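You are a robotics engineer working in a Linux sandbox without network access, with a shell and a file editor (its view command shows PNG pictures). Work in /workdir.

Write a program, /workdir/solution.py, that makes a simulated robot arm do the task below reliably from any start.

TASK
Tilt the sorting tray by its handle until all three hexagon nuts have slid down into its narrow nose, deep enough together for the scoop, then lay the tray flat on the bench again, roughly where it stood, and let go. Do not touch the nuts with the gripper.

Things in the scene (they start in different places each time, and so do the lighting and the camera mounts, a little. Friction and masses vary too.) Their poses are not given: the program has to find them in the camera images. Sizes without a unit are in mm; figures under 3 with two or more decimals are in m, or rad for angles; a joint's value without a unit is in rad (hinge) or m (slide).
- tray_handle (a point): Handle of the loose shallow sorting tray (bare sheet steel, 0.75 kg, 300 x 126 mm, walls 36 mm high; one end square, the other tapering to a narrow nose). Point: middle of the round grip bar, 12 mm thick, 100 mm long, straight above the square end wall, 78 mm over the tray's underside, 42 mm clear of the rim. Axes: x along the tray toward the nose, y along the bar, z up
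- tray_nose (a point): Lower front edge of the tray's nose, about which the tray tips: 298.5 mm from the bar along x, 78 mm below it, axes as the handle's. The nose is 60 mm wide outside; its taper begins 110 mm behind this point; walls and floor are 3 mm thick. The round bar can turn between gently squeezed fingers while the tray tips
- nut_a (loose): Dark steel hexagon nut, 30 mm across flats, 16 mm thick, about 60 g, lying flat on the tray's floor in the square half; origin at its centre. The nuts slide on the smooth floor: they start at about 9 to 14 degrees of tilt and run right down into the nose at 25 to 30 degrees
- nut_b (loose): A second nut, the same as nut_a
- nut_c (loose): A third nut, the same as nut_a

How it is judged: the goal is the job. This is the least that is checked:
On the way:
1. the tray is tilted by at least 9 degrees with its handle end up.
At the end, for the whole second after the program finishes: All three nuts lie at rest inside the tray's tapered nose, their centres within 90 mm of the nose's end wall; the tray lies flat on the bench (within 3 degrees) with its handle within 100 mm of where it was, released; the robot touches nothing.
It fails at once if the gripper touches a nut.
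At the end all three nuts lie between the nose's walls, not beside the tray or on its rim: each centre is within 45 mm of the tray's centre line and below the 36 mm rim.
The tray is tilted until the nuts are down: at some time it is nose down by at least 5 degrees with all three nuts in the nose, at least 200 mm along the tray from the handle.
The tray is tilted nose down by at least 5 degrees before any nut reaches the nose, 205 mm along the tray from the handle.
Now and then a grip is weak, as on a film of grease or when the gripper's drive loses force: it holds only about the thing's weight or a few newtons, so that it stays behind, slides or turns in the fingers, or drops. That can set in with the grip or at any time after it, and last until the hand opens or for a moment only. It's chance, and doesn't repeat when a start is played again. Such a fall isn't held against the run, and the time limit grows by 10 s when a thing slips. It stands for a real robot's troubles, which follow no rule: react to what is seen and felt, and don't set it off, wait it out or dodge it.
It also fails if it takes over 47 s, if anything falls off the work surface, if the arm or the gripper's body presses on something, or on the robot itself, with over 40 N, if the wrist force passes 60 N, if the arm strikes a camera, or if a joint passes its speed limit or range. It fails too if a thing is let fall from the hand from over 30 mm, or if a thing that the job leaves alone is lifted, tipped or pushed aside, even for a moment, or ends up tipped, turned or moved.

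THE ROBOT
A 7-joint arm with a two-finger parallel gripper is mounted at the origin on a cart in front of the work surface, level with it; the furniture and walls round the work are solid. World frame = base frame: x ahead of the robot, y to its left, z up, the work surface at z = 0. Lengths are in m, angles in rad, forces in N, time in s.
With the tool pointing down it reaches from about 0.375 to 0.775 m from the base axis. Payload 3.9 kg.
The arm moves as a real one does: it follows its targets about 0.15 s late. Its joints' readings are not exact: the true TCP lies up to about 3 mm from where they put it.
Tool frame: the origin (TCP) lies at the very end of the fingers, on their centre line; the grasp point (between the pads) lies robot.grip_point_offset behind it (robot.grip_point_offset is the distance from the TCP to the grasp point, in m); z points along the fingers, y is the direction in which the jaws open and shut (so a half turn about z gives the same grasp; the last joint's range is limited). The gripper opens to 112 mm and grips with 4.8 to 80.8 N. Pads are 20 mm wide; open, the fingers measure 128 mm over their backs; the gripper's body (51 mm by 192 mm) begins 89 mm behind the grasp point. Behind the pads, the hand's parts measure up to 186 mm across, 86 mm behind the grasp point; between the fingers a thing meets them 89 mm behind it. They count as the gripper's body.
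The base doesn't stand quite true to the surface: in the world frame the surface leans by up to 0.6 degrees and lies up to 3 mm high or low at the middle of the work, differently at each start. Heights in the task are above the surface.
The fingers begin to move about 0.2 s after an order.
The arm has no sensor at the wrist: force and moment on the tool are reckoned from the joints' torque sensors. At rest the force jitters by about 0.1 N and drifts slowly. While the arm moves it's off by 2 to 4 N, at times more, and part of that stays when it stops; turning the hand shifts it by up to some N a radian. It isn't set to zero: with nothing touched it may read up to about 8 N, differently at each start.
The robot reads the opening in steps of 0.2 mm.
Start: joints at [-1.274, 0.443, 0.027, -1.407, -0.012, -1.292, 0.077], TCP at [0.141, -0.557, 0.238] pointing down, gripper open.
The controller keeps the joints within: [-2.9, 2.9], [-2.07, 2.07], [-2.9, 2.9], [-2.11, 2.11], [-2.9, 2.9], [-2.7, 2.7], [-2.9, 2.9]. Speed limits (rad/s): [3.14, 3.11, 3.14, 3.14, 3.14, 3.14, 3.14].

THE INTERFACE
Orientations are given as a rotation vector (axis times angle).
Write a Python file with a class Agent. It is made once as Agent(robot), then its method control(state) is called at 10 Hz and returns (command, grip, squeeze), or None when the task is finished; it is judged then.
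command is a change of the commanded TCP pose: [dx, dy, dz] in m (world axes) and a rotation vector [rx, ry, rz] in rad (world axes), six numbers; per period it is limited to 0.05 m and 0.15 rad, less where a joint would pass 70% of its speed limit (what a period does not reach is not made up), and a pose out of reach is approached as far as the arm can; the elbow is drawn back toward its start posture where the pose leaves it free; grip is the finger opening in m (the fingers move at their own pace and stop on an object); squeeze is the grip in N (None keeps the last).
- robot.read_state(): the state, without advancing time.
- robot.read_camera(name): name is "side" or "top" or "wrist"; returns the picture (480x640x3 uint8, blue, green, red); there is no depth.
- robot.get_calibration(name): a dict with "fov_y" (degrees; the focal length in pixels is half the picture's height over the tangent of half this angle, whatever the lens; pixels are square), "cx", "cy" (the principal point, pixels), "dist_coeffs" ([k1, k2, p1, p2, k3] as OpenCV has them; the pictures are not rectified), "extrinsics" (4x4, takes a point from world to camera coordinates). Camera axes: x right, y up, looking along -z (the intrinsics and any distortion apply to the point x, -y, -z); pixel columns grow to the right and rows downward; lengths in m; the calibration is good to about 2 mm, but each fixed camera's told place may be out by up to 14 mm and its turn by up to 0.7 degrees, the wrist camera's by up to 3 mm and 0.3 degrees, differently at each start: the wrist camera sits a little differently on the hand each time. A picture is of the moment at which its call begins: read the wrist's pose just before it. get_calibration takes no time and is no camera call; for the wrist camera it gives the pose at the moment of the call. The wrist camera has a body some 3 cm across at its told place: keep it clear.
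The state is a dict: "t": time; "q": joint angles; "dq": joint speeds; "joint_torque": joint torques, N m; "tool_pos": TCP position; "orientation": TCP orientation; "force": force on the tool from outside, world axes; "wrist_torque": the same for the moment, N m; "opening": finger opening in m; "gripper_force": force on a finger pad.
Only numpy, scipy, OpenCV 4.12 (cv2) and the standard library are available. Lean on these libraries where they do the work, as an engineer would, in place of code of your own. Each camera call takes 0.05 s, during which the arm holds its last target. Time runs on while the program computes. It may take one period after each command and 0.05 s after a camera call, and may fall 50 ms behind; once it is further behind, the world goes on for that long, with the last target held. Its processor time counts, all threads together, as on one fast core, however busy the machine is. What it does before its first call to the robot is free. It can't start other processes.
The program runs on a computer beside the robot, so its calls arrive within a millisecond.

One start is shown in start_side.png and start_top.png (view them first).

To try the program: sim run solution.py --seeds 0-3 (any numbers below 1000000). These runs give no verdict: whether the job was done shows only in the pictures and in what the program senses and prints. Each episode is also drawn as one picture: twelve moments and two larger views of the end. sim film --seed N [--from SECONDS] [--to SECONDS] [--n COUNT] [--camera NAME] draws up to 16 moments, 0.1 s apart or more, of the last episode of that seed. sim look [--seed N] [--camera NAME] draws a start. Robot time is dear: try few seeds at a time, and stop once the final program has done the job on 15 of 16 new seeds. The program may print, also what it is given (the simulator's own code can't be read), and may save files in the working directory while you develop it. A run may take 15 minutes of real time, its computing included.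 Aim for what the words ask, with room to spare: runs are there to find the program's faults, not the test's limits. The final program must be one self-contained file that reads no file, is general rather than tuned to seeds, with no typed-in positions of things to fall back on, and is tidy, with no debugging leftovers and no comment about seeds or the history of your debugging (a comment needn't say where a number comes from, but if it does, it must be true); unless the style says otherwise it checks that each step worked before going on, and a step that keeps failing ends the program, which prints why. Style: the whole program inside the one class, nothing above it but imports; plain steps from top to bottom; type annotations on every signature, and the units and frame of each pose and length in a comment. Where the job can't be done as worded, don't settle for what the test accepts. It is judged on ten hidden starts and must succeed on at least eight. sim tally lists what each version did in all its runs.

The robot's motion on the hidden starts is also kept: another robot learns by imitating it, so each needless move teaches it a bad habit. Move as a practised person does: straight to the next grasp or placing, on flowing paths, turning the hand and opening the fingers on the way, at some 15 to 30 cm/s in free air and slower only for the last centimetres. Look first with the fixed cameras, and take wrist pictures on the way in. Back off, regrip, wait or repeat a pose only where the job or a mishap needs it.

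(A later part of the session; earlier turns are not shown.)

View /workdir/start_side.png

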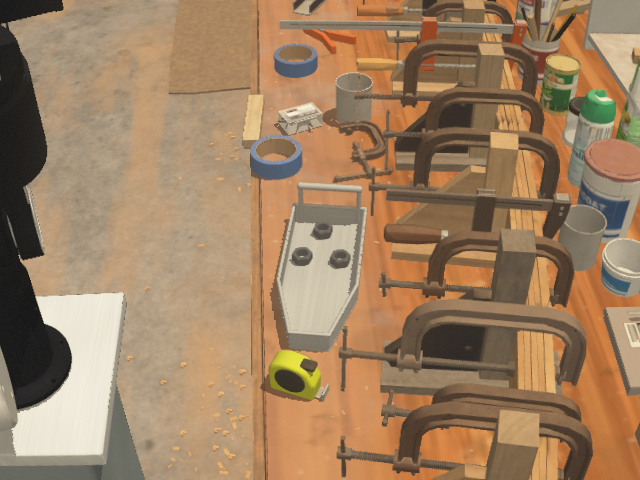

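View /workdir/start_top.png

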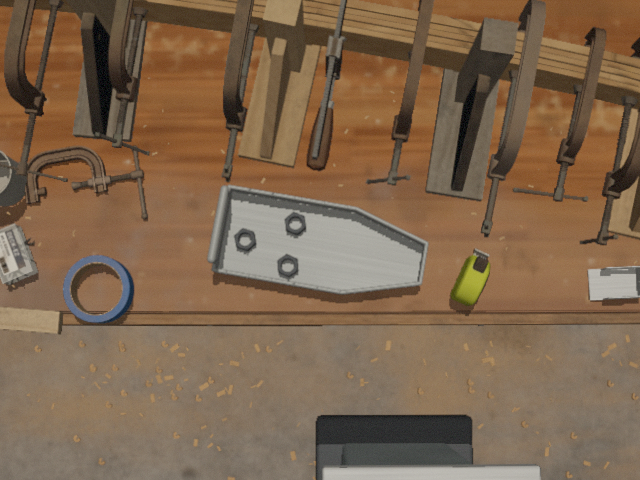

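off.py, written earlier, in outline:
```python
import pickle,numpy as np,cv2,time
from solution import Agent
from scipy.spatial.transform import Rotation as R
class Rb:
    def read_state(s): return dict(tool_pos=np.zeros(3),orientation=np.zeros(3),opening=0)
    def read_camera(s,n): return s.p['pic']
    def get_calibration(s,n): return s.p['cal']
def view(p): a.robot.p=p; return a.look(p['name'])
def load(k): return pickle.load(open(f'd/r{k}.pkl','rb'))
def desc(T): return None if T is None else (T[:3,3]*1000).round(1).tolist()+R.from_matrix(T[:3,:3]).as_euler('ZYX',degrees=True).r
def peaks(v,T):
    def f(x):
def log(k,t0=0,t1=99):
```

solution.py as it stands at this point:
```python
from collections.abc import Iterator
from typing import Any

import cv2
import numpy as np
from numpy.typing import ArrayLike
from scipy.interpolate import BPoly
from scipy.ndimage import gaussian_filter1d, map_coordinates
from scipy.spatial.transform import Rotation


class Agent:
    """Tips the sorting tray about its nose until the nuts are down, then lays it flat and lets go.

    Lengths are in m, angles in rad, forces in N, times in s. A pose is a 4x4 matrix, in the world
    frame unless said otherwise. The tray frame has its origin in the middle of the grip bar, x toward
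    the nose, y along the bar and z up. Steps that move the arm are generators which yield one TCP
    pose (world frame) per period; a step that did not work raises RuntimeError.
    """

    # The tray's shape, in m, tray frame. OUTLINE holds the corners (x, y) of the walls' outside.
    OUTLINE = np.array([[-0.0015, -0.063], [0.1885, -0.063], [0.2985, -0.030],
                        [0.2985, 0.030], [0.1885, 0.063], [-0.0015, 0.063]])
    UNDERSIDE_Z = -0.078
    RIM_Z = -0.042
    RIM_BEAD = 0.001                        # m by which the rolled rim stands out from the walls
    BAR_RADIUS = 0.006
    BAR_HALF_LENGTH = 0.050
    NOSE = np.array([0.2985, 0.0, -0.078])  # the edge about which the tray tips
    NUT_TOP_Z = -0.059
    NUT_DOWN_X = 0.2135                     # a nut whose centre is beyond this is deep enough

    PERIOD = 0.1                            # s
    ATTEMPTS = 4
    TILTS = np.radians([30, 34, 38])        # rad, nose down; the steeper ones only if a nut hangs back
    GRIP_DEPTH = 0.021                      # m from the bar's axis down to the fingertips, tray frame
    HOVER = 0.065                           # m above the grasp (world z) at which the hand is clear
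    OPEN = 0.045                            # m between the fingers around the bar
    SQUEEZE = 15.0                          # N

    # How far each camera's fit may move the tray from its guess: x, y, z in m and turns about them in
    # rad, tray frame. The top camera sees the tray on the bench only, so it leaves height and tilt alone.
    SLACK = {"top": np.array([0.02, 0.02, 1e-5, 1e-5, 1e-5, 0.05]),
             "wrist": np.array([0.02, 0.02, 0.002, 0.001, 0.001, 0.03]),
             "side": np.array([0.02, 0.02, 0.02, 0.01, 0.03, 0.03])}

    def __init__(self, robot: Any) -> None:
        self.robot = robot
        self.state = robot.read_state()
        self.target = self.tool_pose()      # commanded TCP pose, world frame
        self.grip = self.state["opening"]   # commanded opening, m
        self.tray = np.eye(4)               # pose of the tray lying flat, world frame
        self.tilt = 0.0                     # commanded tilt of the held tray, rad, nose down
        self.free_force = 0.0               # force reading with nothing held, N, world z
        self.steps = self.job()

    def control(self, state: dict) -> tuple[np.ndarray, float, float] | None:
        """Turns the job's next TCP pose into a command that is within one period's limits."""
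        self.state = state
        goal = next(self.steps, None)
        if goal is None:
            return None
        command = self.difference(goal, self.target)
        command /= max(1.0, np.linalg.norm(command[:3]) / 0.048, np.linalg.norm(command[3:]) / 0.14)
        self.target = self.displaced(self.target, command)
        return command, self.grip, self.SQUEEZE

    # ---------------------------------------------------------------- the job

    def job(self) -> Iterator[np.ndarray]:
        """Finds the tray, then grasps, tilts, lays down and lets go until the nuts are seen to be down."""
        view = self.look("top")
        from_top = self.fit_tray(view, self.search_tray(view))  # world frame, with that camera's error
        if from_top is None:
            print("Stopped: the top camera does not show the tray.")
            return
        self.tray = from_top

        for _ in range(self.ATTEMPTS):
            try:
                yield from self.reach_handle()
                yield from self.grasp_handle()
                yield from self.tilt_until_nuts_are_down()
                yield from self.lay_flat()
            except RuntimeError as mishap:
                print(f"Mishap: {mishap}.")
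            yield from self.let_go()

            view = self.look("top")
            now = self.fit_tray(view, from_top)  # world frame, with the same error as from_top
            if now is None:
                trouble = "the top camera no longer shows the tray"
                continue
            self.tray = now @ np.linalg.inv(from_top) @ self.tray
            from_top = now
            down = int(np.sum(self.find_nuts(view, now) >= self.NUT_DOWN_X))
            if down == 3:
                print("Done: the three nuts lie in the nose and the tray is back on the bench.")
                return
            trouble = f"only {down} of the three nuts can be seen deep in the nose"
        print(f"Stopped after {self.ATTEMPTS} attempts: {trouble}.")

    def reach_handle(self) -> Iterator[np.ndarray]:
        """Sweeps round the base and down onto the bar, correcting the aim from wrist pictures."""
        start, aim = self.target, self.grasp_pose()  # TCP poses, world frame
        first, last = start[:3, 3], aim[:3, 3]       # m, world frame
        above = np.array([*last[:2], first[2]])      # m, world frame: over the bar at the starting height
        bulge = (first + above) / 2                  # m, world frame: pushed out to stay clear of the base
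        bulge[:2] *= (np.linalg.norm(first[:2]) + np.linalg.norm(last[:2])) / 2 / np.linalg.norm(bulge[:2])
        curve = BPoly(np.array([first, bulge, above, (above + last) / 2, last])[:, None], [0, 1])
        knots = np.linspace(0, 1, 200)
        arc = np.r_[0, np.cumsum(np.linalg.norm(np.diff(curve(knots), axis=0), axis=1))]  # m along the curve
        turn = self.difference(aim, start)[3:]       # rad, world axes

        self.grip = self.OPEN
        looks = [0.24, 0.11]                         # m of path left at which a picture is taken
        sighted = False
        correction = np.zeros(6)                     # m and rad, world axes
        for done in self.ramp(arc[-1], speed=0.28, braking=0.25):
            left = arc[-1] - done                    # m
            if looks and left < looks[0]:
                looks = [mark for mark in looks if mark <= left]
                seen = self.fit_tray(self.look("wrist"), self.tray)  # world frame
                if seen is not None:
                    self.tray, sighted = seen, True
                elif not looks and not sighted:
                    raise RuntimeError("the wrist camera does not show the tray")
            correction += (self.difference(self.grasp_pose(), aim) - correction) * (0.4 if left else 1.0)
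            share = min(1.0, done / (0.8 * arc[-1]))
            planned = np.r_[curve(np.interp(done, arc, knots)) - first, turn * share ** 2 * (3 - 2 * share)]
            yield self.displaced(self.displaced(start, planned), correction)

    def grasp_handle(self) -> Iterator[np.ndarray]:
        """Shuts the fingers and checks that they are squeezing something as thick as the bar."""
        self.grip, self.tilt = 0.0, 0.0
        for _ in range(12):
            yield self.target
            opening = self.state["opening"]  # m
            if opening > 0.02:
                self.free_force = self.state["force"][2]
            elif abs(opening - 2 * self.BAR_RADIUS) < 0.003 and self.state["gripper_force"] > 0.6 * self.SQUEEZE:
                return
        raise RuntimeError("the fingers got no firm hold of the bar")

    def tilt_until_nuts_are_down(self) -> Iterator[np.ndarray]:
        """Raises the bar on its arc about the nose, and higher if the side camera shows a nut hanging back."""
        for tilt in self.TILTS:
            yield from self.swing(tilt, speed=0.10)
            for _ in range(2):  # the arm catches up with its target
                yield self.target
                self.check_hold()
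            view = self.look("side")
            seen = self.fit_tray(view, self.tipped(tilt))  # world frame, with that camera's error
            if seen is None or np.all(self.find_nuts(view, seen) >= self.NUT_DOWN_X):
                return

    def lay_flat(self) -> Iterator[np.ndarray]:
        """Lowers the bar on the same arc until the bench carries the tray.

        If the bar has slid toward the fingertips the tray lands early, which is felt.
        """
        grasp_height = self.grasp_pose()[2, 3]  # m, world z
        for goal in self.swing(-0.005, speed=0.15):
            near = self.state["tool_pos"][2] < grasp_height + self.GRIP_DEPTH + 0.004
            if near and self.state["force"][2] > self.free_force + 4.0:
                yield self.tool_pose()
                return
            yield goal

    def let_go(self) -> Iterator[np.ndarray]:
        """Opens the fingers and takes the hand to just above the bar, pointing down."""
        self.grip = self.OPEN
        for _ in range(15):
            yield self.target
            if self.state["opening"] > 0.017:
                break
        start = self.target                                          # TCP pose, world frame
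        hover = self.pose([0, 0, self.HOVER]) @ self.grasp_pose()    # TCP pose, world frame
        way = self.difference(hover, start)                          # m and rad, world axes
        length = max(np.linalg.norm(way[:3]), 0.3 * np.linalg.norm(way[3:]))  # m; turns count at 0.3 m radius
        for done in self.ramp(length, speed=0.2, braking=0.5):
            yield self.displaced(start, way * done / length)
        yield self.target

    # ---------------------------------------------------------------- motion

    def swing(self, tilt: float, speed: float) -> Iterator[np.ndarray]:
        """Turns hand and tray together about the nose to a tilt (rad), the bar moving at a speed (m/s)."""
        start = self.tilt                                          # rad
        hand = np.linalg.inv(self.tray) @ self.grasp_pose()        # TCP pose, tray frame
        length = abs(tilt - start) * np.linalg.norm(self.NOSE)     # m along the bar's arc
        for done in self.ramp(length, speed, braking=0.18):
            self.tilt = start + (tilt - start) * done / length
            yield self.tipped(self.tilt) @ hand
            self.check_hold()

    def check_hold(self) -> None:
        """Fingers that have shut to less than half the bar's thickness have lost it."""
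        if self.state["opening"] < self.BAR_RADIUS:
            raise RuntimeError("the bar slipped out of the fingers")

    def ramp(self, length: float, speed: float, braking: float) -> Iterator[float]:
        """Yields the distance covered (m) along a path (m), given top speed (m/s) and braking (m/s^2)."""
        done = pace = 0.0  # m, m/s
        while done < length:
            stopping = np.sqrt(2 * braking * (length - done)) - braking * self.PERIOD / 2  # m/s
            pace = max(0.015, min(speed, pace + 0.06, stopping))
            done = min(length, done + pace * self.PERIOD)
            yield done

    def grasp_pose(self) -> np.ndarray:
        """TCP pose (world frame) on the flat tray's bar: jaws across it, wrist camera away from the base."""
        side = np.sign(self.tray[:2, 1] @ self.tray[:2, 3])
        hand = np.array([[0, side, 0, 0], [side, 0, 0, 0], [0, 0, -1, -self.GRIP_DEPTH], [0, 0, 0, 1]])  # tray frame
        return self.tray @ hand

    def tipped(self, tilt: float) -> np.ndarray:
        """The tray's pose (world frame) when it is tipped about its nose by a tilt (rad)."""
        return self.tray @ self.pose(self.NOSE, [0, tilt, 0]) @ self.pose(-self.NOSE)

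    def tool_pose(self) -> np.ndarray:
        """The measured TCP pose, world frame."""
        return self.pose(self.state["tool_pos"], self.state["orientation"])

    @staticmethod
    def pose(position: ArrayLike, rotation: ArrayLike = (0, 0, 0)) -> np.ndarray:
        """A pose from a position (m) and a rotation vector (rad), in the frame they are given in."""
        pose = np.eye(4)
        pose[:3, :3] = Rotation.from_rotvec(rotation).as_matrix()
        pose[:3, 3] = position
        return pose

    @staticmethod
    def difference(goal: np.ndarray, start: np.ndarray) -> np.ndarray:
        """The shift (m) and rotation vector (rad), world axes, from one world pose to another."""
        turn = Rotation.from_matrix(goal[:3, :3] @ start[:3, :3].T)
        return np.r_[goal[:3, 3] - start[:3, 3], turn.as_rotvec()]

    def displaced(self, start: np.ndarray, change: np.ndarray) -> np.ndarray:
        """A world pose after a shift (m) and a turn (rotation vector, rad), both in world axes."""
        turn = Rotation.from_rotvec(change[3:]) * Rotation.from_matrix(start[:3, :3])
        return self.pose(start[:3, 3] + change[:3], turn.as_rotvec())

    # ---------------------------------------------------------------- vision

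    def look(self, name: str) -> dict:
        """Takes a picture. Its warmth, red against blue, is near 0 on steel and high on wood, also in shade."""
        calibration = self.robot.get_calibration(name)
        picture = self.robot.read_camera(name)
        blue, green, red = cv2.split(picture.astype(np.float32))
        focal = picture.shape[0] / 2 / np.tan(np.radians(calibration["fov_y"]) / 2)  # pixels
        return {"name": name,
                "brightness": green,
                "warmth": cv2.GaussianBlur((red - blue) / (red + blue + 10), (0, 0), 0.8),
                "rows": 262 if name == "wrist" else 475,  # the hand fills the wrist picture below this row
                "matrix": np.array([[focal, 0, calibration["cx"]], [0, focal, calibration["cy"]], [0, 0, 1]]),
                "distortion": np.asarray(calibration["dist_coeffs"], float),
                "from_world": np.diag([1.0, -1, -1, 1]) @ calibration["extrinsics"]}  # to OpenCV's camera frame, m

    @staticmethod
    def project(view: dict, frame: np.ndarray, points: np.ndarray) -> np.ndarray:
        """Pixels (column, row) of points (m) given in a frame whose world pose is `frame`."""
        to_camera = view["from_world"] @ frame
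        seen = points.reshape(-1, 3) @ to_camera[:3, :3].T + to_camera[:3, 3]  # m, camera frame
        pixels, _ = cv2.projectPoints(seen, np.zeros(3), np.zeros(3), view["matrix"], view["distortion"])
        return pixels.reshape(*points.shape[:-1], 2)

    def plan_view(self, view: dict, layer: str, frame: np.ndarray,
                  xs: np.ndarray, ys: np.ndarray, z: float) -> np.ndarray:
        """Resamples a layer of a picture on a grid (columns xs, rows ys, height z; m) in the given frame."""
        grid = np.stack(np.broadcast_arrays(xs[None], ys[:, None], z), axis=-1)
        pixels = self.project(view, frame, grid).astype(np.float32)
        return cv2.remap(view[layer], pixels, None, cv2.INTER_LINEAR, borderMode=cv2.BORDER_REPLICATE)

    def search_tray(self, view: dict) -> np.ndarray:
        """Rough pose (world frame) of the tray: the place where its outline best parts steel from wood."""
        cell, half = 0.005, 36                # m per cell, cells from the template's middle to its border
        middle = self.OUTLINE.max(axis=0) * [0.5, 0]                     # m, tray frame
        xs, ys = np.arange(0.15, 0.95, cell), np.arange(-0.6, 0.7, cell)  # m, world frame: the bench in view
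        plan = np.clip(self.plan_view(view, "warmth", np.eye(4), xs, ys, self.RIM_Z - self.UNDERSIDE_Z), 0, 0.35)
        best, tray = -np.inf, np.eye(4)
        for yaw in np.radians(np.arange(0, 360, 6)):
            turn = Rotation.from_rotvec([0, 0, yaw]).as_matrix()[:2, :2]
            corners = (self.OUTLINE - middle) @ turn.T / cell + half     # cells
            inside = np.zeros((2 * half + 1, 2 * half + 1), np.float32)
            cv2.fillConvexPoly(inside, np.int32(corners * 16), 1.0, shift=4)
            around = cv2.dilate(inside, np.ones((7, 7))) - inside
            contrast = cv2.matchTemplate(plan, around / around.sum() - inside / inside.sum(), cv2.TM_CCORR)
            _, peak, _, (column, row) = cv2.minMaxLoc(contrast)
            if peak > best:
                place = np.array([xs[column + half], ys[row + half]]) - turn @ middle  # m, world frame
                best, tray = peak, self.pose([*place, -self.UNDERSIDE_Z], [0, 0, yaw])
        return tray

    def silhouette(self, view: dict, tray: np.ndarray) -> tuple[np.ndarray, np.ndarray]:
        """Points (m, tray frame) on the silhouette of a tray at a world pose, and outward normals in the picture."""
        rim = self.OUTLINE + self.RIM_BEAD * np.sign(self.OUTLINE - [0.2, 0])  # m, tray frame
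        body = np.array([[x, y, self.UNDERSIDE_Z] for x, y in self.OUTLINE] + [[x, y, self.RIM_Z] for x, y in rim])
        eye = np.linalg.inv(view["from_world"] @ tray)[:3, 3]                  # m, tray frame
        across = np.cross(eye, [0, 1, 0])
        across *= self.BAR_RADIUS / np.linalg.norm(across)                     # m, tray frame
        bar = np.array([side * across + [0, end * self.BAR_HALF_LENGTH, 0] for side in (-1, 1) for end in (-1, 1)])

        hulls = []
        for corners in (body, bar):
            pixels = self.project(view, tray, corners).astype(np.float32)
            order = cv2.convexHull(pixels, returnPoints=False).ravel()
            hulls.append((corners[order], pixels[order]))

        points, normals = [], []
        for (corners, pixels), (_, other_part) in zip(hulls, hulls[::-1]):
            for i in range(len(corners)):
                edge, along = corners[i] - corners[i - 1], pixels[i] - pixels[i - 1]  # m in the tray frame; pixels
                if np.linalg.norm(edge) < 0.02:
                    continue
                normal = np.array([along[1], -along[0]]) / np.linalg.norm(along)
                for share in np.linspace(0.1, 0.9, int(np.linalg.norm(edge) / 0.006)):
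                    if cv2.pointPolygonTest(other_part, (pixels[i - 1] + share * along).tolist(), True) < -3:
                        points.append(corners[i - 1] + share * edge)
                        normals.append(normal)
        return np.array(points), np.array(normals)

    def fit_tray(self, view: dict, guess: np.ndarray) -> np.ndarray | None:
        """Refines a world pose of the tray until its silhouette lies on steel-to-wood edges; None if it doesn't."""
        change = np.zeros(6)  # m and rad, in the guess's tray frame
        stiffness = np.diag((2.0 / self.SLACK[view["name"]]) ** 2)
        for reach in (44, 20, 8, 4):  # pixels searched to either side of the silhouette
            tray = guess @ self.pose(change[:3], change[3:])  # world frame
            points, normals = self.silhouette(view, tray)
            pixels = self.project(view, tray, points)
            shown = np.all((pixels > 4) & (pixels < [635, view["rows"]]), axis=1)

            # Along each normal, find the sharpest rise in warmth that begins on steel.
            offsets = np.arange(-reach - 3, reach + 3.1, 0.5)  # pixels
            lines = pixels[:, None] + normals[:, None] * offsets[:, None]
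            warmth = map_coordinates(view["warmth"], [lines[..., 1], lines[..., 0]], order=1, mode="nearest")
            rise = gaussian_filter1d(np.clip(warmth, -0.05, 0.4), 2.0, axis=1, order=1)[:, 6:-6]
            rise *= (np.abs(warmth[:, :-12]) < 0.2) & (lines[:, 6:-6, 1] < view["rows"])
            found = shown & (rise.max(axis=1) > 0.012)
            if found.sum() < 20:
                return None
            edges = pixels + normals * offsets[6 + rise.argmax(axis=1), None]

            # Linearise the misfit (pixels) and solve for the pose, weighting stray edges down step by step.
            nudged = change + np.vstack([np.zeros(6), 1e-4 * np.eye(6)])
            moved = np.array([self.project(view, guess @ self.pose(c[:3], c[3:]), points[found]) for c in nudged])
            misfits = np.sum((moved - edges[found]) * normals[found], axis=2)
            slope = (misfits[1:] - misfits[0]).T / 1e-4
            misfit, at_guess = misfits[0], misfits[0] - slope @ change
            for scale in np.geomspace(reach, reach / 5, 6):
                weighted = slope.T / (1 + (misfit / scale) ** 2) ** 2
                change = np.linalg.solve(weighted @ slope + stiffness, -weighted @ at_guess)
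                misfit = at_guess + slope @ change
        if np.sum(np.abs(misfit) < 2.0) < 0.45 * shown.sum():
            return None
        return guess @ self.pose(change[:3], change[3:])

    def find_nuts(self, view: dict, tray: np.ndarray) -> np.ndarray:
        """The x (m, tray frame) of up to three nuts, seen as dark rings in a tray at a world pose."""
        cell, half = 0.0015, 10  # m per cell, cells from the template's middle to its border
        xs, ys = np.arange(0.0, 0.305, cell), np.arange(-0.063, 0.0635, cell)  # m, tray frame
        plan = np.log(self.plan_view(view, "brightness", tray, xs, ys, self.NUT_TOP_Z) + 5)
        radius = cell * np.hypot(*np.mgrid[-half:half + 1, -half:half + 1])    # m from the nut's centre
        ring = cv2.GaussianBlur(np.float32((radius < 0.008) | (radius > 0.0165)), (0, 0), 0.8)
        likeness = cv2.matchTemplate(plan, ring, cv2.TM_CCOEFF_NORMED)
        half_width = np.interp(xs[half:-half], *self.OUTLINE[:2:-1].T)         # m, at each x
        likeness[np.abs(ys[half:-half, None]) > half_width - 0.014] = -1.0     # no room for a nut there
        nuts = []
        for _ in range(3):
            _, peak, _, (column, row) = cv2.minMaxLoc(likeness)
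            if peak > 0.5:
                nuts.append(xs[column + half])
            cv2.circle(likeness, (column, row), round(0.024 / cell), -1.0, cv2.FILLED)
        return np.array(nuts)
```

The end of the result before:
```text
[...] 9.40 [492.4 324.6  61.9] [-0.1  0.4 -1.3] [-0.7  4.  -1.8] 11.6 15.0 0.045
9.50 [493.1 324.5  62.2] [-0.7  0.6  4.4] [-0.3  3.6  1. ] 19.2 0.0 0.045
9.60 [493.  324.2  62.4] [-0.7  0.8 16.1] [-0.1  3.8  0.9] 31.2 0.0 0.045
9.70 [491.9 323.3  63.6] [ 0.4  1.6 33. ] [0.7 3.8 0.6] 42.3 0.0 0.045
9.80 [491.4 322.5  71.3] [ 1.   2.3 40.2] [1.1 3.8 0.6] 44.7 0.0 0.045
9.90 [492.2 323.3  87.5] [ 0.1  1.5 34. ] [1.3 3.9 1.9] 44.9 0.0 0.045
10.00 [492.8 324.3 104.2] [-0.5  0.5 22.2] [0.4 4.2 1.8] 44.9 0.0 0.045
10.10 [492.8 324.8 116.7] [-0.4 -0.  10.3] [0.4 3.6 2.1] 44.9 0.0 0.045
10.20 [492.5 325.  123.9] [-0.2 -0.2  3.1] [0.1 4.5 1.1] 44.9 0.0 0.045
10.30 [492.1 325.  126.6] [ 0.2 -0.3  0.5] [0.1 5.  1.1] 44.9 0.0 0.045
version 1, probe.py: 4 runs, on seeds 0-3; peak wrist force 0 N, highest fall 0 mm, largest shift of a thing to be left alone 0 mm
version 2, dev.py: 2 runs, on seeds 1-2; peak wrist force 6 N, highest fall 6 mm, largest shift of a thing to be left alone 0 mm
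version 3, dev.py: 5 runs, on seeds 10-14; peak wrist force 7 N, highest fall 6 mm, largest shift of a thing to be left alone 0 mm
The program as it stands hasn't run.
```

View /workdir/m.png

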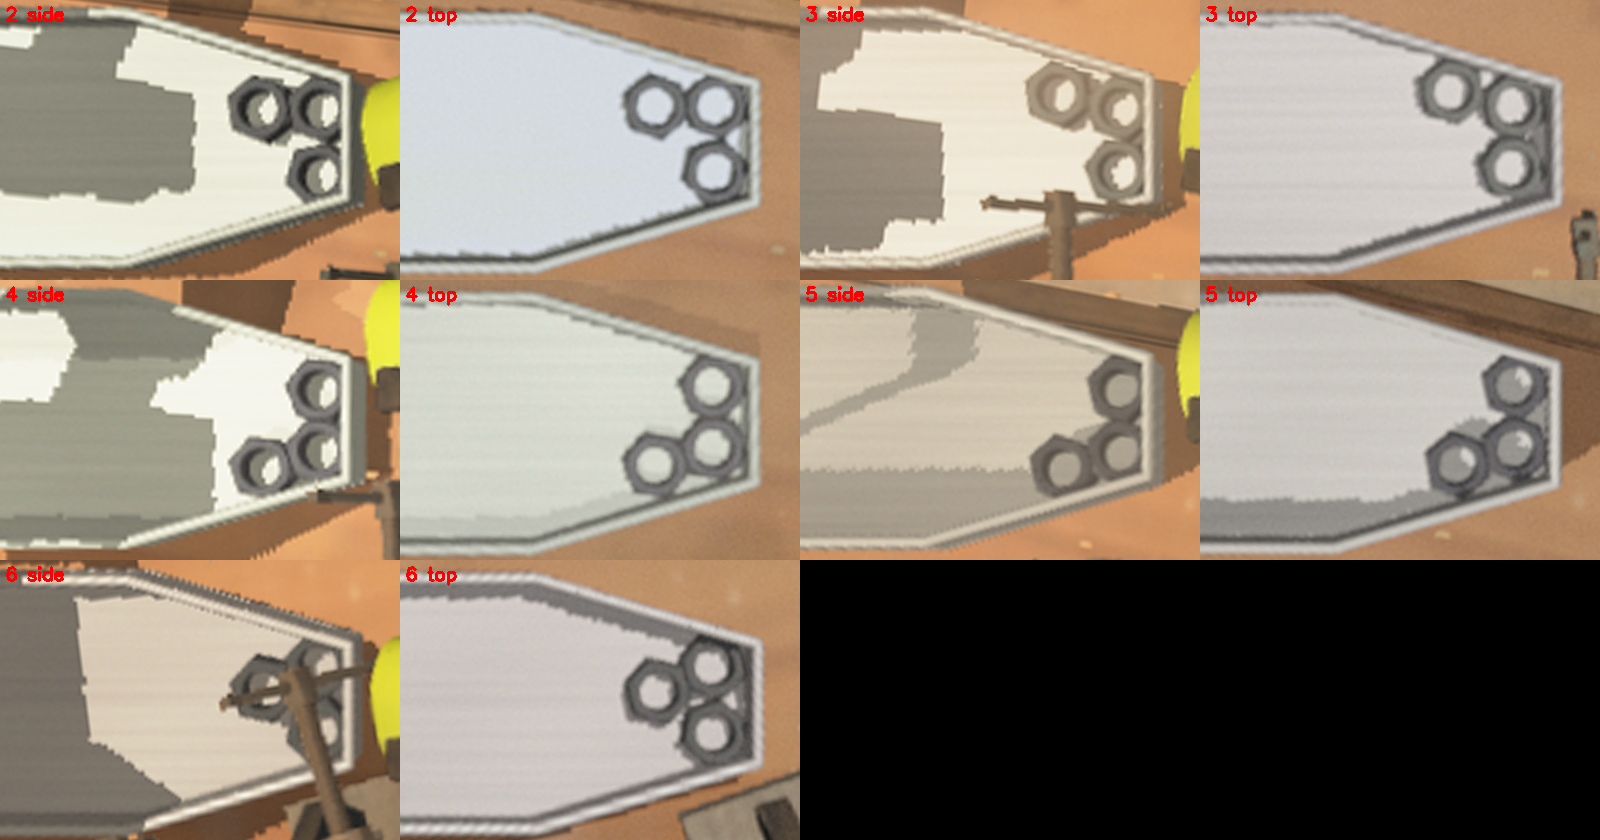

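```bash
cd /workdir; sed -i 's/peak > 0.5:/peak > 0.55:/; s/self.swing(-0.005, speed=0.15):/self.swing(-0.012, speed=0.15):  # rad: a little past flat, so that it surely lands/' solution.py
python3 - <<'E'
from off import *
for k in range(7):
    P=load(k)['pics'];v=view(P[0]);T=a.fit_tray(v,a.search_tray(v))
    xs=np.arange(.29,.42,.001);ys=np.arange(-.04,.04,.001)
    g=np.stack(np.broadcast_arrays(xs[None],ys[:,None],-.042),-1)
    im=cv2.remap(P[0]['pic'],a.project(v,T,g).astype(np.float32),None,1).astype(int)
    m=(im[...,1]>.9*im[...,2])&(im[...,0]<.5*im[...,1])
    print(k,xs[m.sum(0)>2].min()-.2985)
E
cat > tamper.py <<'E'

def _tamper(s,out):
    if out is None: return out
    if not hasattr(s,'n'): s.n=0; s.top=0
    s.top=max(s.top,s.tilt)
    when=[s.tilt>0.33, s.top>0.5 and s.tilt<0.5, s.tilt>0.0][s.k%3]
    if s.n==0 and when: s.n=1; print('forced drop at',s.state['t'])
    if 0<s.n<=2:
        s.n+=1; return out[0],0.016,out[2]
    return out
Agent.tamper=_tamper
E
cat solution.py tail.py tamper.py > dev_drop.py; sim run dev_drop.py --seeds 15-17; sim tally
```

```text
0 0.04450000000000004
1 0.04750000000000004
2 0.04650000000000004
3 0.04350000000000004
4 0.051500000000000046
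5 0.050500000000000045
6 0.04450000000000004
seed 15: ran (10.85 s)
  peaks (forces smoothed over 0.04 s; joint_speed as a share of its limit): {'wrist_N': 6.63, 'joint_speed': 0.25}
  printed:
    7 0.0 top [501.6, 325.0, 78.0, -102.7, -0.0, -0.0]
    7 3.15 wrist [499.9, 327.6, 78.5, -102.4, -0.0, -0.0]
    7 3.7 wrist [500.5, 324.7, 80.4, -102.4, -0.0, -0.0]
    7 7.55 side [488.2, 248.9, 213.5, -103.3, 30.3, -0.4]
       nuts [252.]
    forced drop at 7.7
    Mishap: the bar slipped out of the fingers.
    7 9.5 top [501.0, 319.9, 78.0, -102.3, -0.0, -0.0]
       nuts [242. 276. 274.]
    Done: the three nuts lie in the nose and the tray is back on the bench.
seed 16: ran (16.15 s)
  peaks (forces smoothed over 0.04 s; joint_speed as a share of its limit): {'wrist_N': 16.63, 'joint_speed': 0.32}
  printed:
    9 0.0 top [468.3, 256.0, 78.0, -94.5, -0.0, -0.0]
    9 2.85 wrist [472.9, 269.1, 83.1, -94.0, -0.0, 0.0]
    9 3.4 wrist [473.3, 268.5, 86.2, -94.0, -0.0, 0.0]
    forced drop at 6.05
    Mishap: the bar slipped out of the fingers.
    9 8.25 top [471.9, 243.4, 78.0, -95.1, -0.0, -0.0]
       nuts [ 86. 140. 141.]
    9 8.25 wrist [476.4, 256.7, 86.1, -94.6, -0.0, 0.0]
    9 12.05 side [476.8, 165.4, 222.5, -94.7, 29.9, -0.0]
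       nuts [252. 280.]
    9 14.8 top [473.5, 241.6, 78.0, -95.7, -0.0, -0.0]
       nuts [244. 274. 276.]
    Done: the three nuts lie in the nose and the tray is back on the bench.
seed 17: ran (14.65 s)
  peaks (forces smoothed over 0.04 s; joint_speed as a share of its limit): {'wrist_N': 20.48, 'joint_speed': 0.23}
  printed:
    8 0.0 top [471.0, 238.9, 78.0, -94.1, -0.0, -0.0]
    8 2.75 wrist [484.8, 230.0, 83.3, -93.6, -0.0, -0.0]
    8 3.3 wrist [485.2, 230.1, 84.0, -93.6, -0.0, -0.0]
    forced drop at 4.95
    Mishap: the bar slipped out of the fingers.
    8 6.75 top [469.9, 236.2, 78.0, -94.0, -0.0, -0.0]
       nuts [ 90.  36. 110.]
    8 6.75 wrist [484.1, 228.4, 84.0, -93.5, -0.0, -0.0]
    8 10.55 side [467.5, 148.3, 218.1, -93.1, 30.2, 0.2]
       nuts [254.]
    8 13.3 top [472.3, 234.9, 78.0, -94.8, -0.0, -0.0]
       nuts [274. 276. 248.]
    Done: the three nuts lie in the nose and the tray is back on the bench.
seed 15 drawn, picture: /workdir/pics/film_14_15.png
seed 16 drawn, picture: /workdir/pics/film_14_16.png
seed 17 drawn, picture: /workdir/pics/film_14_17.png
3 run
version 1, probe.py: 4 runs, on seeds 0-3; peak wrist force 0 N, highest fall 0 mm, largest shift of a thing to be left alone 0 mm
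version 2, dev.py: 2 runs, on seeds 1-2; peak wrist force 6 N, highest fall 6 mm, largest shift of a thing to be left alone 0 mm
version 3, dev.py: 5 runs, on seeds 10-14; peak wrist force 7 N, highest fall 6 mm, largest shift of a thing to be left alone 0 mm
version 4, dev_drop.py: 3 runs, on seeds 15-17; peak wrist force 20 N, highest fall 37 mm, largest shift of a thing to be left alone 0 mm
The program as it stands hasn't run.
```

```bash
cd /workdir; python3 -c "
from off import *
log(9,4,10.2);print();log(9,13.3,15);print();log(8,4.6,8.5);print();log(8,11.8,13.5)"; sim film --seed 16 --from 5.9 --to 9.5 --n 12
```

View /workdir/pics/film_14_16.png

```text
4.05 [474.8 267.9 100. ] [ -1.5   0.5 -26.7] [3.5 1.8 0.9] 44.9 0.0 0.045
4.15 [474.  268.2  87.7] [ -0.8   0.2 -19.5] [3.5 0.2 1.1] 44.9 0.0 0.045
4.25 [473.9 268.   78.4] [ -0.6   0.4 -12.9] [3.5 1.2 1.1] 44.9 0.0 0.045
4.35 [474.3 267.4  72.1] [-1.  1. -7.] [3.2 1.  1.8] 44.9 0.0 0.045
4.45 [474.2 267.3  68.4] [-1.   1.1 -3.2] [3.2 0.5 1.3] 44.9 0.0 0.0
4.55 [473.3 267.3  66.4] [ 0.   1.2 -1.2] [3.2 0.  1.3] 44.9 0.0 0.0
4.65 [472.1 266.8  65.4] [ 1.2  1.6 -0.2] [ 2.6 -0.1  1.8] 44.9 0.0 0.0
4.75 [471.1 266.4  64.7] [2.2 2.  0.4] [ 2.7 -0.1  1.6] 37.3 0.0 0.0
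4.85 [471.8 266.9  65.1] [1.5 1.6 0.1] [ 3.4 -0.2  1.4] 25.3 0.0 0.0
4.95 [472.7 268.3  65.4] [ 0.6  0.2 -0.3] [ 3.4  1.9 -0.5] 12.9 0.9 0.0
5.05 [472.8 268.2  65.4] [ 0.4 -0.9  5.5] [1.7 0.3 0.4] 11.6 15.0 0.0
5.15 [472.4 268.   65.4] [ 0.6 -2.9 15.1] [ 2.8  1.  -0.4] 11.6 15.0 0.0
5.25 [471.1 268.9  66.7] [ 1.8 -6.3 23.4] [ 3.1  0.7 -4.3] 11.6 15.0 0.0
5.35 [472.  268.5  74.1] [ 0.7 -8.7 25.4] [ 2.9  2.4 -3.7] 11.6 15.0 0.0
5.45 [473.  264.6  83.7] [-0.6 -7.9 25.2] [ 3.8  1.3 -3.8] 11.6 15.0 0.0
5.55 [473.2 261.2  93.3] [-0.9 -7.9 24.9] [ 3.9  2.6 -4.4] 11.6 15.0 0.0
5.65 [472.9 258.1 102.7] [-0.9 -8.5 24.6] [ 3.   1.7 -4.9] 11.6 15.0 0.0
5.75 [473.  254.8 111.9] [-1.4 -9.2 24.3] [ 3.2  0.7 -5. ] 11.6 15.0 0.0
5.85 [473.9 251.4 121.2] [ -2.5 -10.1  24. ] [ 2.5  1.6 -5.6] 11.6 15.0 0.0
5.95 [474.3 247.7 130.3] [ -3.2 -10.9  23.5] [ 2.5  0.7 -4.3] 11.6 15.0 0.0
6.05 [474.  243.4 139.3] [ -3.2 -11.5  23.1] [ 3.1  2.  -5.5] 11.6 15.0 0.0
6.15 [473.7 238.9 148.1] [ -3.3 -12.1  22.7] [ 2.6  1.  -5.2] 11.6 15.0 0.0
6.25 [473.2 234.7 156.8] [ -3.2 -13.3  22.2] [ 2.3  0.6 -5.1] 11.6 15.0 0.0
6.35 [473.5 231.6 166.2] [ -3.9 -15.8  20.9] [2.4 1.3 1.8] 15.3 0.0 0.0
6.45 [473.2 227.5 175.1] [ -3.9 -16.9  18.8] [2.7 1.9 1. ] 15.9 0.0 0.0
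6.55 [472.9 221.7 183.1] [ -4.  -15.3  16.1] [4.1 2.1 1.2] 8.3 0.0 0.0
6.65 [472.4 216.  190.1] [-3.4 -9.6  9.2] [3.6 0.7 0.4] 1.1 0.0 0.045
6.75 [471.9 211.2 195.1] [-2.9 -4.8  4.2] [3.7 0.1 1.2] 0.4 0.0 0.045
6.85 [470.9 208.7 197.5] [-1.9 -2.3  1.8] [2.7 1.  1.5] 0.4 0.0 0.045
6.95 [470.1 207.6 198.7] [-1.2 -1.2  0.6] [3.2 1.3 2.6] 8.3 0.0 0.045
7.05 [470.  205.8 199.2] [-0.9  3.1 -2.7] [3.4 1.1 1.5] 20.1 0.0 0.045
7.15 [469.9 204.7 199.2] [-0.4  9.3 -8.3] [4.3 0.2 1.3] 32.5 0.0 0.045
7.25 [467.2 206.6 197.4] [  2.8  15.  -15. ] [3.4 0.  1. ] 42.7 0.0 0.045
7.35 [466.9 210.2 194.6] [  3.7  19.8 -21.5] [3.1 0.2 1.2] 44.7 0.0 0.045
7.45 [467.4 216.1 188.7] [  3.8  22.3 -25.1] [2.6 2.  2.8] 44.9 0.0 0.045
7.55 [467.6 223.7 180.4] [  4.2  23.1 -26.1] [ 2.9 -0.2  2.1] 44.9 0.0 0.045
7.65 [467.9 232.  171.3] [  4.5  23.2 -26.4] [2.5 1.6 1. ] 44.9 0.0 0.045
7.75 [469.9 241.  162.2] [  2.9  20.7 -24.5] [3.1 1.  1.7] 44.9 0.0 0.045
7.85 [471.2 249.9 153.3] [  1.9  16.  -20.3] [4.4 0.5 2.1] 44.9 0.0 0.045
7.95 [471.4 257.6 145.3] [  1.8  10.6 -14.8] [4.1 1.9 1.6] 44.9 0.0 0.045
8.05 [471.7 263.2 139.4] [ 1.6  5.2 -9.2] [2.9 1.7 0.8] 44.9 0.0 0.045
8.15 [472.  266.5 135.7] [ 1.3  1.9 -5.5] [2.3 1.2 0.5] 44.9 0.0 0.045
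8.25 [472.7 267.6 133.7] [ 2.  -4.3 -4.9] [3.4 1.3 1.8] 44.9 0.0 0.045
8.45 [473.4 267.1 131.7] [  2.5  -8.3 -13.6] [1.9 2.2 1.3] 44.9 0.0 0.045
8.55 [474.2 265.  130.5] [  2.1  -7.8 -27.4] [1.6 1.3 1.7] 44.9 0.0 0.045
8.65 [476.8 263.2 123.9] [ -0.4  -6.5 -33.3] [1.9 1.6 2.9] 44.9 0.0 0.045
8.75 [476.8 259.9 110.8] [ -0.4  -3.3 -30.2] [4.2 0.9 3.1] 44.9 0.0 0.045
8.85 [476.5 257.6  97.1] [ -0.1  -1.  -24.1] [3.5 0.8 1.8] 44.9 0.0 0.045
8.95 [476.6 256.1  85.8] [ -0.2   0.5 -17.8] [3.8 0.7 1.4] 44.9 0.0 0.045
9.05 [477.  255.   77.2] [ -0.7   1.7 -11.8] [3.2 1.8 1.1] 44.9 0.0 0.045
9.15 [477.5 254.   71.3] [-1.2  2.7 -6.2] [3.5 0.7 1.5] 44.9 0.0 0.045
9.25 [477.4 254.2  67.8] [-1.1  2.5 -2.7] [3.6 1.6 2.1] 44.9 0.0 0.0
9.35 [477.1 255.   66.4] [-0.7  1.7 -1.3] [4.  1.5 2.9] 44.9 0.0 0.0
9.45 [476.8 255.7  66.1] [-0.4  1.  -1. ] [3.6 1.5 2.4] 44.9 0.0 0.0
9.55 [476.4 255.9  65.9] [-0.   0.8 -0.8] [3.4 1.1 2.2] 37.3 0.0 0.0
9.65 [476.  255.9  65.7] [ 0.3  0.7 -0.6] [2.9 1.2 2.2] 25.3 0.0 0.0
9.75 [475.9 256.7  65.5] [ 0.5  0.  -0.4] [4.2 3.7 4.3] 12.9 1.1 0.0
9.85 [475.7 256.5  65.5] [ 0.5 -1.   5.4] [3.6 3.  2.6] 11.6 15.0 0.0
9.95 [475.5 256.5  65.5] [ 0.6 -3.1 15. ] [5.1 0.  6.6] 11.6 15.0 0.0
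10.05 [474.2 256.5  66.4] [ 1.7 -5.6 23.6] [ 3.1  4.1 -4.7] 11.6 15.0 0.0
10.15 [474.  253.1  73.3] [ 1.6 -5.  26.2] [ 4.   2.  -5.2] 11.6 15.0 0.0

13.30 [475.9 251.2  93. ] [  0.4   4.7 -23.7] [ 4.4  2.2 -2.2] 11.6 15.0 0.0
13.40 [476.3 253.6  84.4] [  0.    3.1 -19.5] [ 5.6  2.1 -2.4] 11.6 15.0 0.0
13.50 [477.  255.2  77.2] [ -0.6   2.  -14.8] [ 4.7  1.4 -2.1] 11.6 15.0 0.0
13.60 [477.2 256.3  70.6] [-0.8  1.  -9.1] [ 3.6  1.8 -2.6] 11.6 15.0 0.0
13.70 [477.1 257.1  66. ] [-0.7  0.2 -4.4] [ 2.9  2.  -3. ] 11.6 15.0 0.045
13.80 [477.9 257.2  65.3] [-1.5  0.1 -3.8] [-0.4 -0.6 14.6] 11.6 15.0 0.045
13.90 [478.4 257.3  65.3] [-2.   0.1 -3.8] [-1.8 -0.8 17.4] 11.6 15.0 0.045
14.00 [478.1 257.3  64.3] [-1.7  0.   3.2] [3.6 0.4 1.9] 19.2 0.0 0.045
14.10 [477.9 257.3  63.9] [-1.5 -0.1 15.7] [3.9 0.4 2.1] 31.2 0.0 0.045
14.20 [475.8 256.   64.5] [ 0.5  1.  33. ] [2.8 1.4 0.5] 42.3 0.0 0.045
14.30 [474.9 255.5  72.5] [ 1.5  1.3 40.6] [3.2 1.  0.1] 44.7 0.0 0.045
14.40 [475.7 256.2  88.6] [ 0.7  0.5 35. ] [2.3 1.3 2. ] 44.9 0.0 0.045
14.50 [476.4 256.9 105. ] [-0.  -0.2 24.1] [2.3 1.6 1.2] 44.9 0.0 0.045
14.60 [476.7 256.7 117.9] [-0.3 -0.  12.2] [3.3 1.3 2.2] 44.9 0.0 0.045
14.70 [476.9 256.1 125.9] [-0.5  0.6  4.2] [2.7 2.  2.1] 44.9 0.0 0.045
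14.80 [477.  255.4 129.3] [-0.6  1.3  0.8] [3.4 0.4 1.8] 44.9 0.0 0.045

4.65 [483.1 228.3  62.7] [2.1 1.8 0.3] [ 1.3 -1.4 -0.6] 37.3 0.0 0.0
4.75 [483.3 228.5  62.8] [1.9 1.6 0.2] [ 1.4 -1.4 -0.8] 25.3 0.0 0.0
4.85 [484.3 229.7  63.1] [ 0.9  0.4 -0.1] [ 2.9  0.5 -2.8] 12.9 0.7 0.0
4.95 [484.5 229.7  63.1] [ 0.6 -0.8  5.7] [ 1.  -0.7 -2.9] 11.6 15.0 0.0
5.05 [484.3 229.6  63.2] [ 0.7 -2.9 15.2] [ 2.3  0.6 -6.3] 11.6 15.0 0.0
5.15 [482.6 230.6  64.2] [ 2.2 -6.4 23.7] [ 1.5  0.1 -8.4] 11.6 15.0 0.0
5.25 [484.9 229.8  72.5] [-0.2 -8.4 24.9] [ 2.1 -1.3 -2.1] 15.3 0.0 0.0
5.35 [486.2 226.4  82.2] [-1.7 -8.1 24.5] [ 1.9 -0.3 -1.4] 15.9 0.0 0.0
5.45 [486.8 223.5  91.8] [-2.5 -8.5 24.1] [ 1.7 -1.  -1. ] 8.3 0.0 0.0
5.55 [487.8 220.9 101.4] [-3.5 -6.  14.5] [ 0.3 -0.6 -1.8] 1.1 0.0 0.045
5.65 [488.5 217.7 110. ] [-4.2 -2.7  5.9] [ 3.3 -1.1 -0.9] 0.4 0.0 0.045
5.75 [487.7 216.7 114.1] [-3.5 -1.7  1.9] [ 2.4 -0.  -0.4] 0.4 0.0 0.045
5.85 [485.5 217.9 115.1] [-1.3 -2.9  0.8] [ 1.9  1.9 -1.2] 8.3 0.0 0.045
5.95 [485.3 216.  115.5] [-0.9  0.7  1.7] [ 2.5  0.7 -0.9] 20.1 0.0 0.045
6.05 [484.5 213.2 115.5] [0.  6.8 4.4] [ 3.3  0.9 -0.5] 32.5 0.0 0.045
6.15 [482.  213.9 116.7] [ 2.9 10.7  6.8] [ 0.8 -0.3 -1.1] 42.7 0.0 0.045
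6.25 [483.4 216.9 121.9] [ 1.7 10.9  4.3] [ 1.9 -0.9 -0.5] 44.7 0.0 0.045
6.35 [483.7 221.4 125.7] [1.4 8.3 1.8] [ 2.5 -0.4 -1.4] 44.9 0.0 0.045
6.45 [483.7 225.8 128.3] [ 1.5  4.3 -0.4] [ 3.1 -0.9 -1.2] 44.9 0.0 0.045
6.55 [483.7 228.7 130. ] [ 1.5  1.4 -2. ] [ 2.3 -0.6 -1.6] 44.9 0.0 0.045
6.65 [484.3 229.8 130.3] [ 0.9  0.4 -2.3] [ 2.3 -0.5 -1.6] 44.9 0.0 0.045
6.75 [484.7 229.7 129.7] [-0.2 -0.9 -7. ] [ 1.8 -0.6 -1.4] 44.9 0.0 0.045
6.95 [484.9 229.1 128.5] [ -0.7  -0.7 -17.7] [ 2.3 -0.7 -2.2] 44.9 0.0 0.045
7.05 [486.2 228.9 126. ] [ -2.1  -0.6 -29.5] [ 3.1 -1.  -1.5] 44.9 0.0 0.045
7.15 [486.8 228.6 116.9] [ -2.7  -0.3 -32.1] [ 2.  -0.9 -0.6] 44.9 0.0 0.045
7.25 [485.6 227.8 103.5] [ -1.5   0.6 -27.9] [ 2.8 -0.5 -1.1] 44.9 0.0 0.045
7.35 [484.9 227.3  90.8] [ -0.8   1.  -21.9] [ 1.7  0.  -1.4] 44.9 0.0 0.045
7.45 [484.5 227.4  80.4] [ -0.4   1.  -15.7] [ 2.5 -1.8 -1.1] 44.9 0.0 0.045
7.55 [484.2 227.6  72.8] [-0.1  0.7 -9.8] [ 1.6 -0.7 -0.6] 44.9 0.0 0.045
7.65 [484.1 227.8  67.7] [-0.   0.6 -4.7] [ 2.1 -0.7  0. ] 44.9 0.0 0.045
7.75 [484.1 227.9  65. ] [-0.   0.5 -2. ] [ 1.6 -1.5  0.4] 44.9 0.0 0.0
7.85 [484.1 227.9  64.1] [-0.1  0.4 -1.1] [ 1.2 -0.8 -0. ] 44.9 0.0 0.0
7.95 [483.9 227.9  63.8] [ 0.2  0.5 -0.8] [ 1.4 -0.5  0.4] 44.9 0.0 0.0
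8.05 [483.6 227.7  63.5] [ 0.5  0.7 -0.5] [ 1.4 -0.8  0.7] 37.3 0.0 0.0
8.15 [483.2 227.5  63.2] [ 0.9  0.9 -0.2] [ 1.5 -1.1  1. ] 25.3 0.0 0.0
8.25 [482.9 227.8  62.9] [1.2 0.5 0. ] [1.7 2.5 2.6] 12.9 1.7 0.0
8.35 [482.8 227.8  62.9] [ 1.2 -0.6  5.8] [2.7 0.3 1.4] 11.6 15.0 0.0
8.45 [482.6 227.9  62.9] [ 1.3 -2.8 15.4] [ 3.2 -2.6  2. ] 11.6 15.0 0.0

11.80 [481.7 222.8  86.6] [  2.3   4.7 -19.5] [ 2.8 -0.3 -5.1] 11.6 15.1 0.0
11.90 [481.8 225.1  78.1] [  2.3   3.3 -15.4] [ 3.3  1.  -5. ] 11.6 15.1 0.0
12.00 [482.3 226.6  71.3] [  1.8   2.3 -11.1] [ 2.7  0.2 -4.5] 11.6 15.0 0.0
12.10 [483.  227.5  66.1] [ 1.1  1.5 -6.8] [ 2.5  0.8 -4.3] 11.6 15.0 0.0
12.20 [483.4 228.1  62.8] [ 0.7  0.9 -3.4] [-4.5 -2.5 18.9] 11.6 15.0 0.045
12.30 [485.2 228.4  62.8] [-1.1  0.6 -3.4] [-3.3 -3.2 20. ] 11.6 15.0 0.045
12.40 [485.6 228.4  62.7] [-1.5  0.6 -3.4] [-3.9 -3.3 19.9] 11.6 15.0 0.045
12.50 [485.2 228.6  61.6] [-1.1  0.4  3.8] [ 2.3  0.6 -0.8] 19.2 0.0 0.045
12.60 [484.9 228.7  61.1] [-0.8  0.2 16.3] [ 2.1 -0.1 -0.2] 31.2 0.0 0.045
12.70 [484.1 228.3  62.1] [-0.   0.4 33.3] [ 1.2 -0.5 -2.1] 42.3 0.0 0.045
12.80 [482.9 227.7  70.2] [ 1.2  0.8 40.7] [ 2.5 -1.1 -3.4] 44.7 0.0 0.045
12.90 [483.7 228.3  86.4] [ 0.4  0.1 35.1] [ 2.1 -0.8 -1.4] 44.9 0.0 0.045
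13.00 [484.4 228.9 102.7] [-0.3 -0.5 24.3] [ 2.1 -1.2 -1.1] 44.9 0.0 0.045
13.10 [484.2 229.3 115.4] [-0.2 -0.9 12.5] [ 2.6 -0.7 -1.2] 44.9 0.0 0.045
13.20 [484.3 228.8 123.5] [-0.2 -0.4  4.4] [ 1.8 -0.6 -0.2] 44.9 0.0 0.045
13.30 [484.4 227.9 127. ] [-0.3  0.5  1. ] [ 2.3 -1.4 -0.5] 44.9 0.0 0.045
picture: /workdir/pics/part_0_16.png
```

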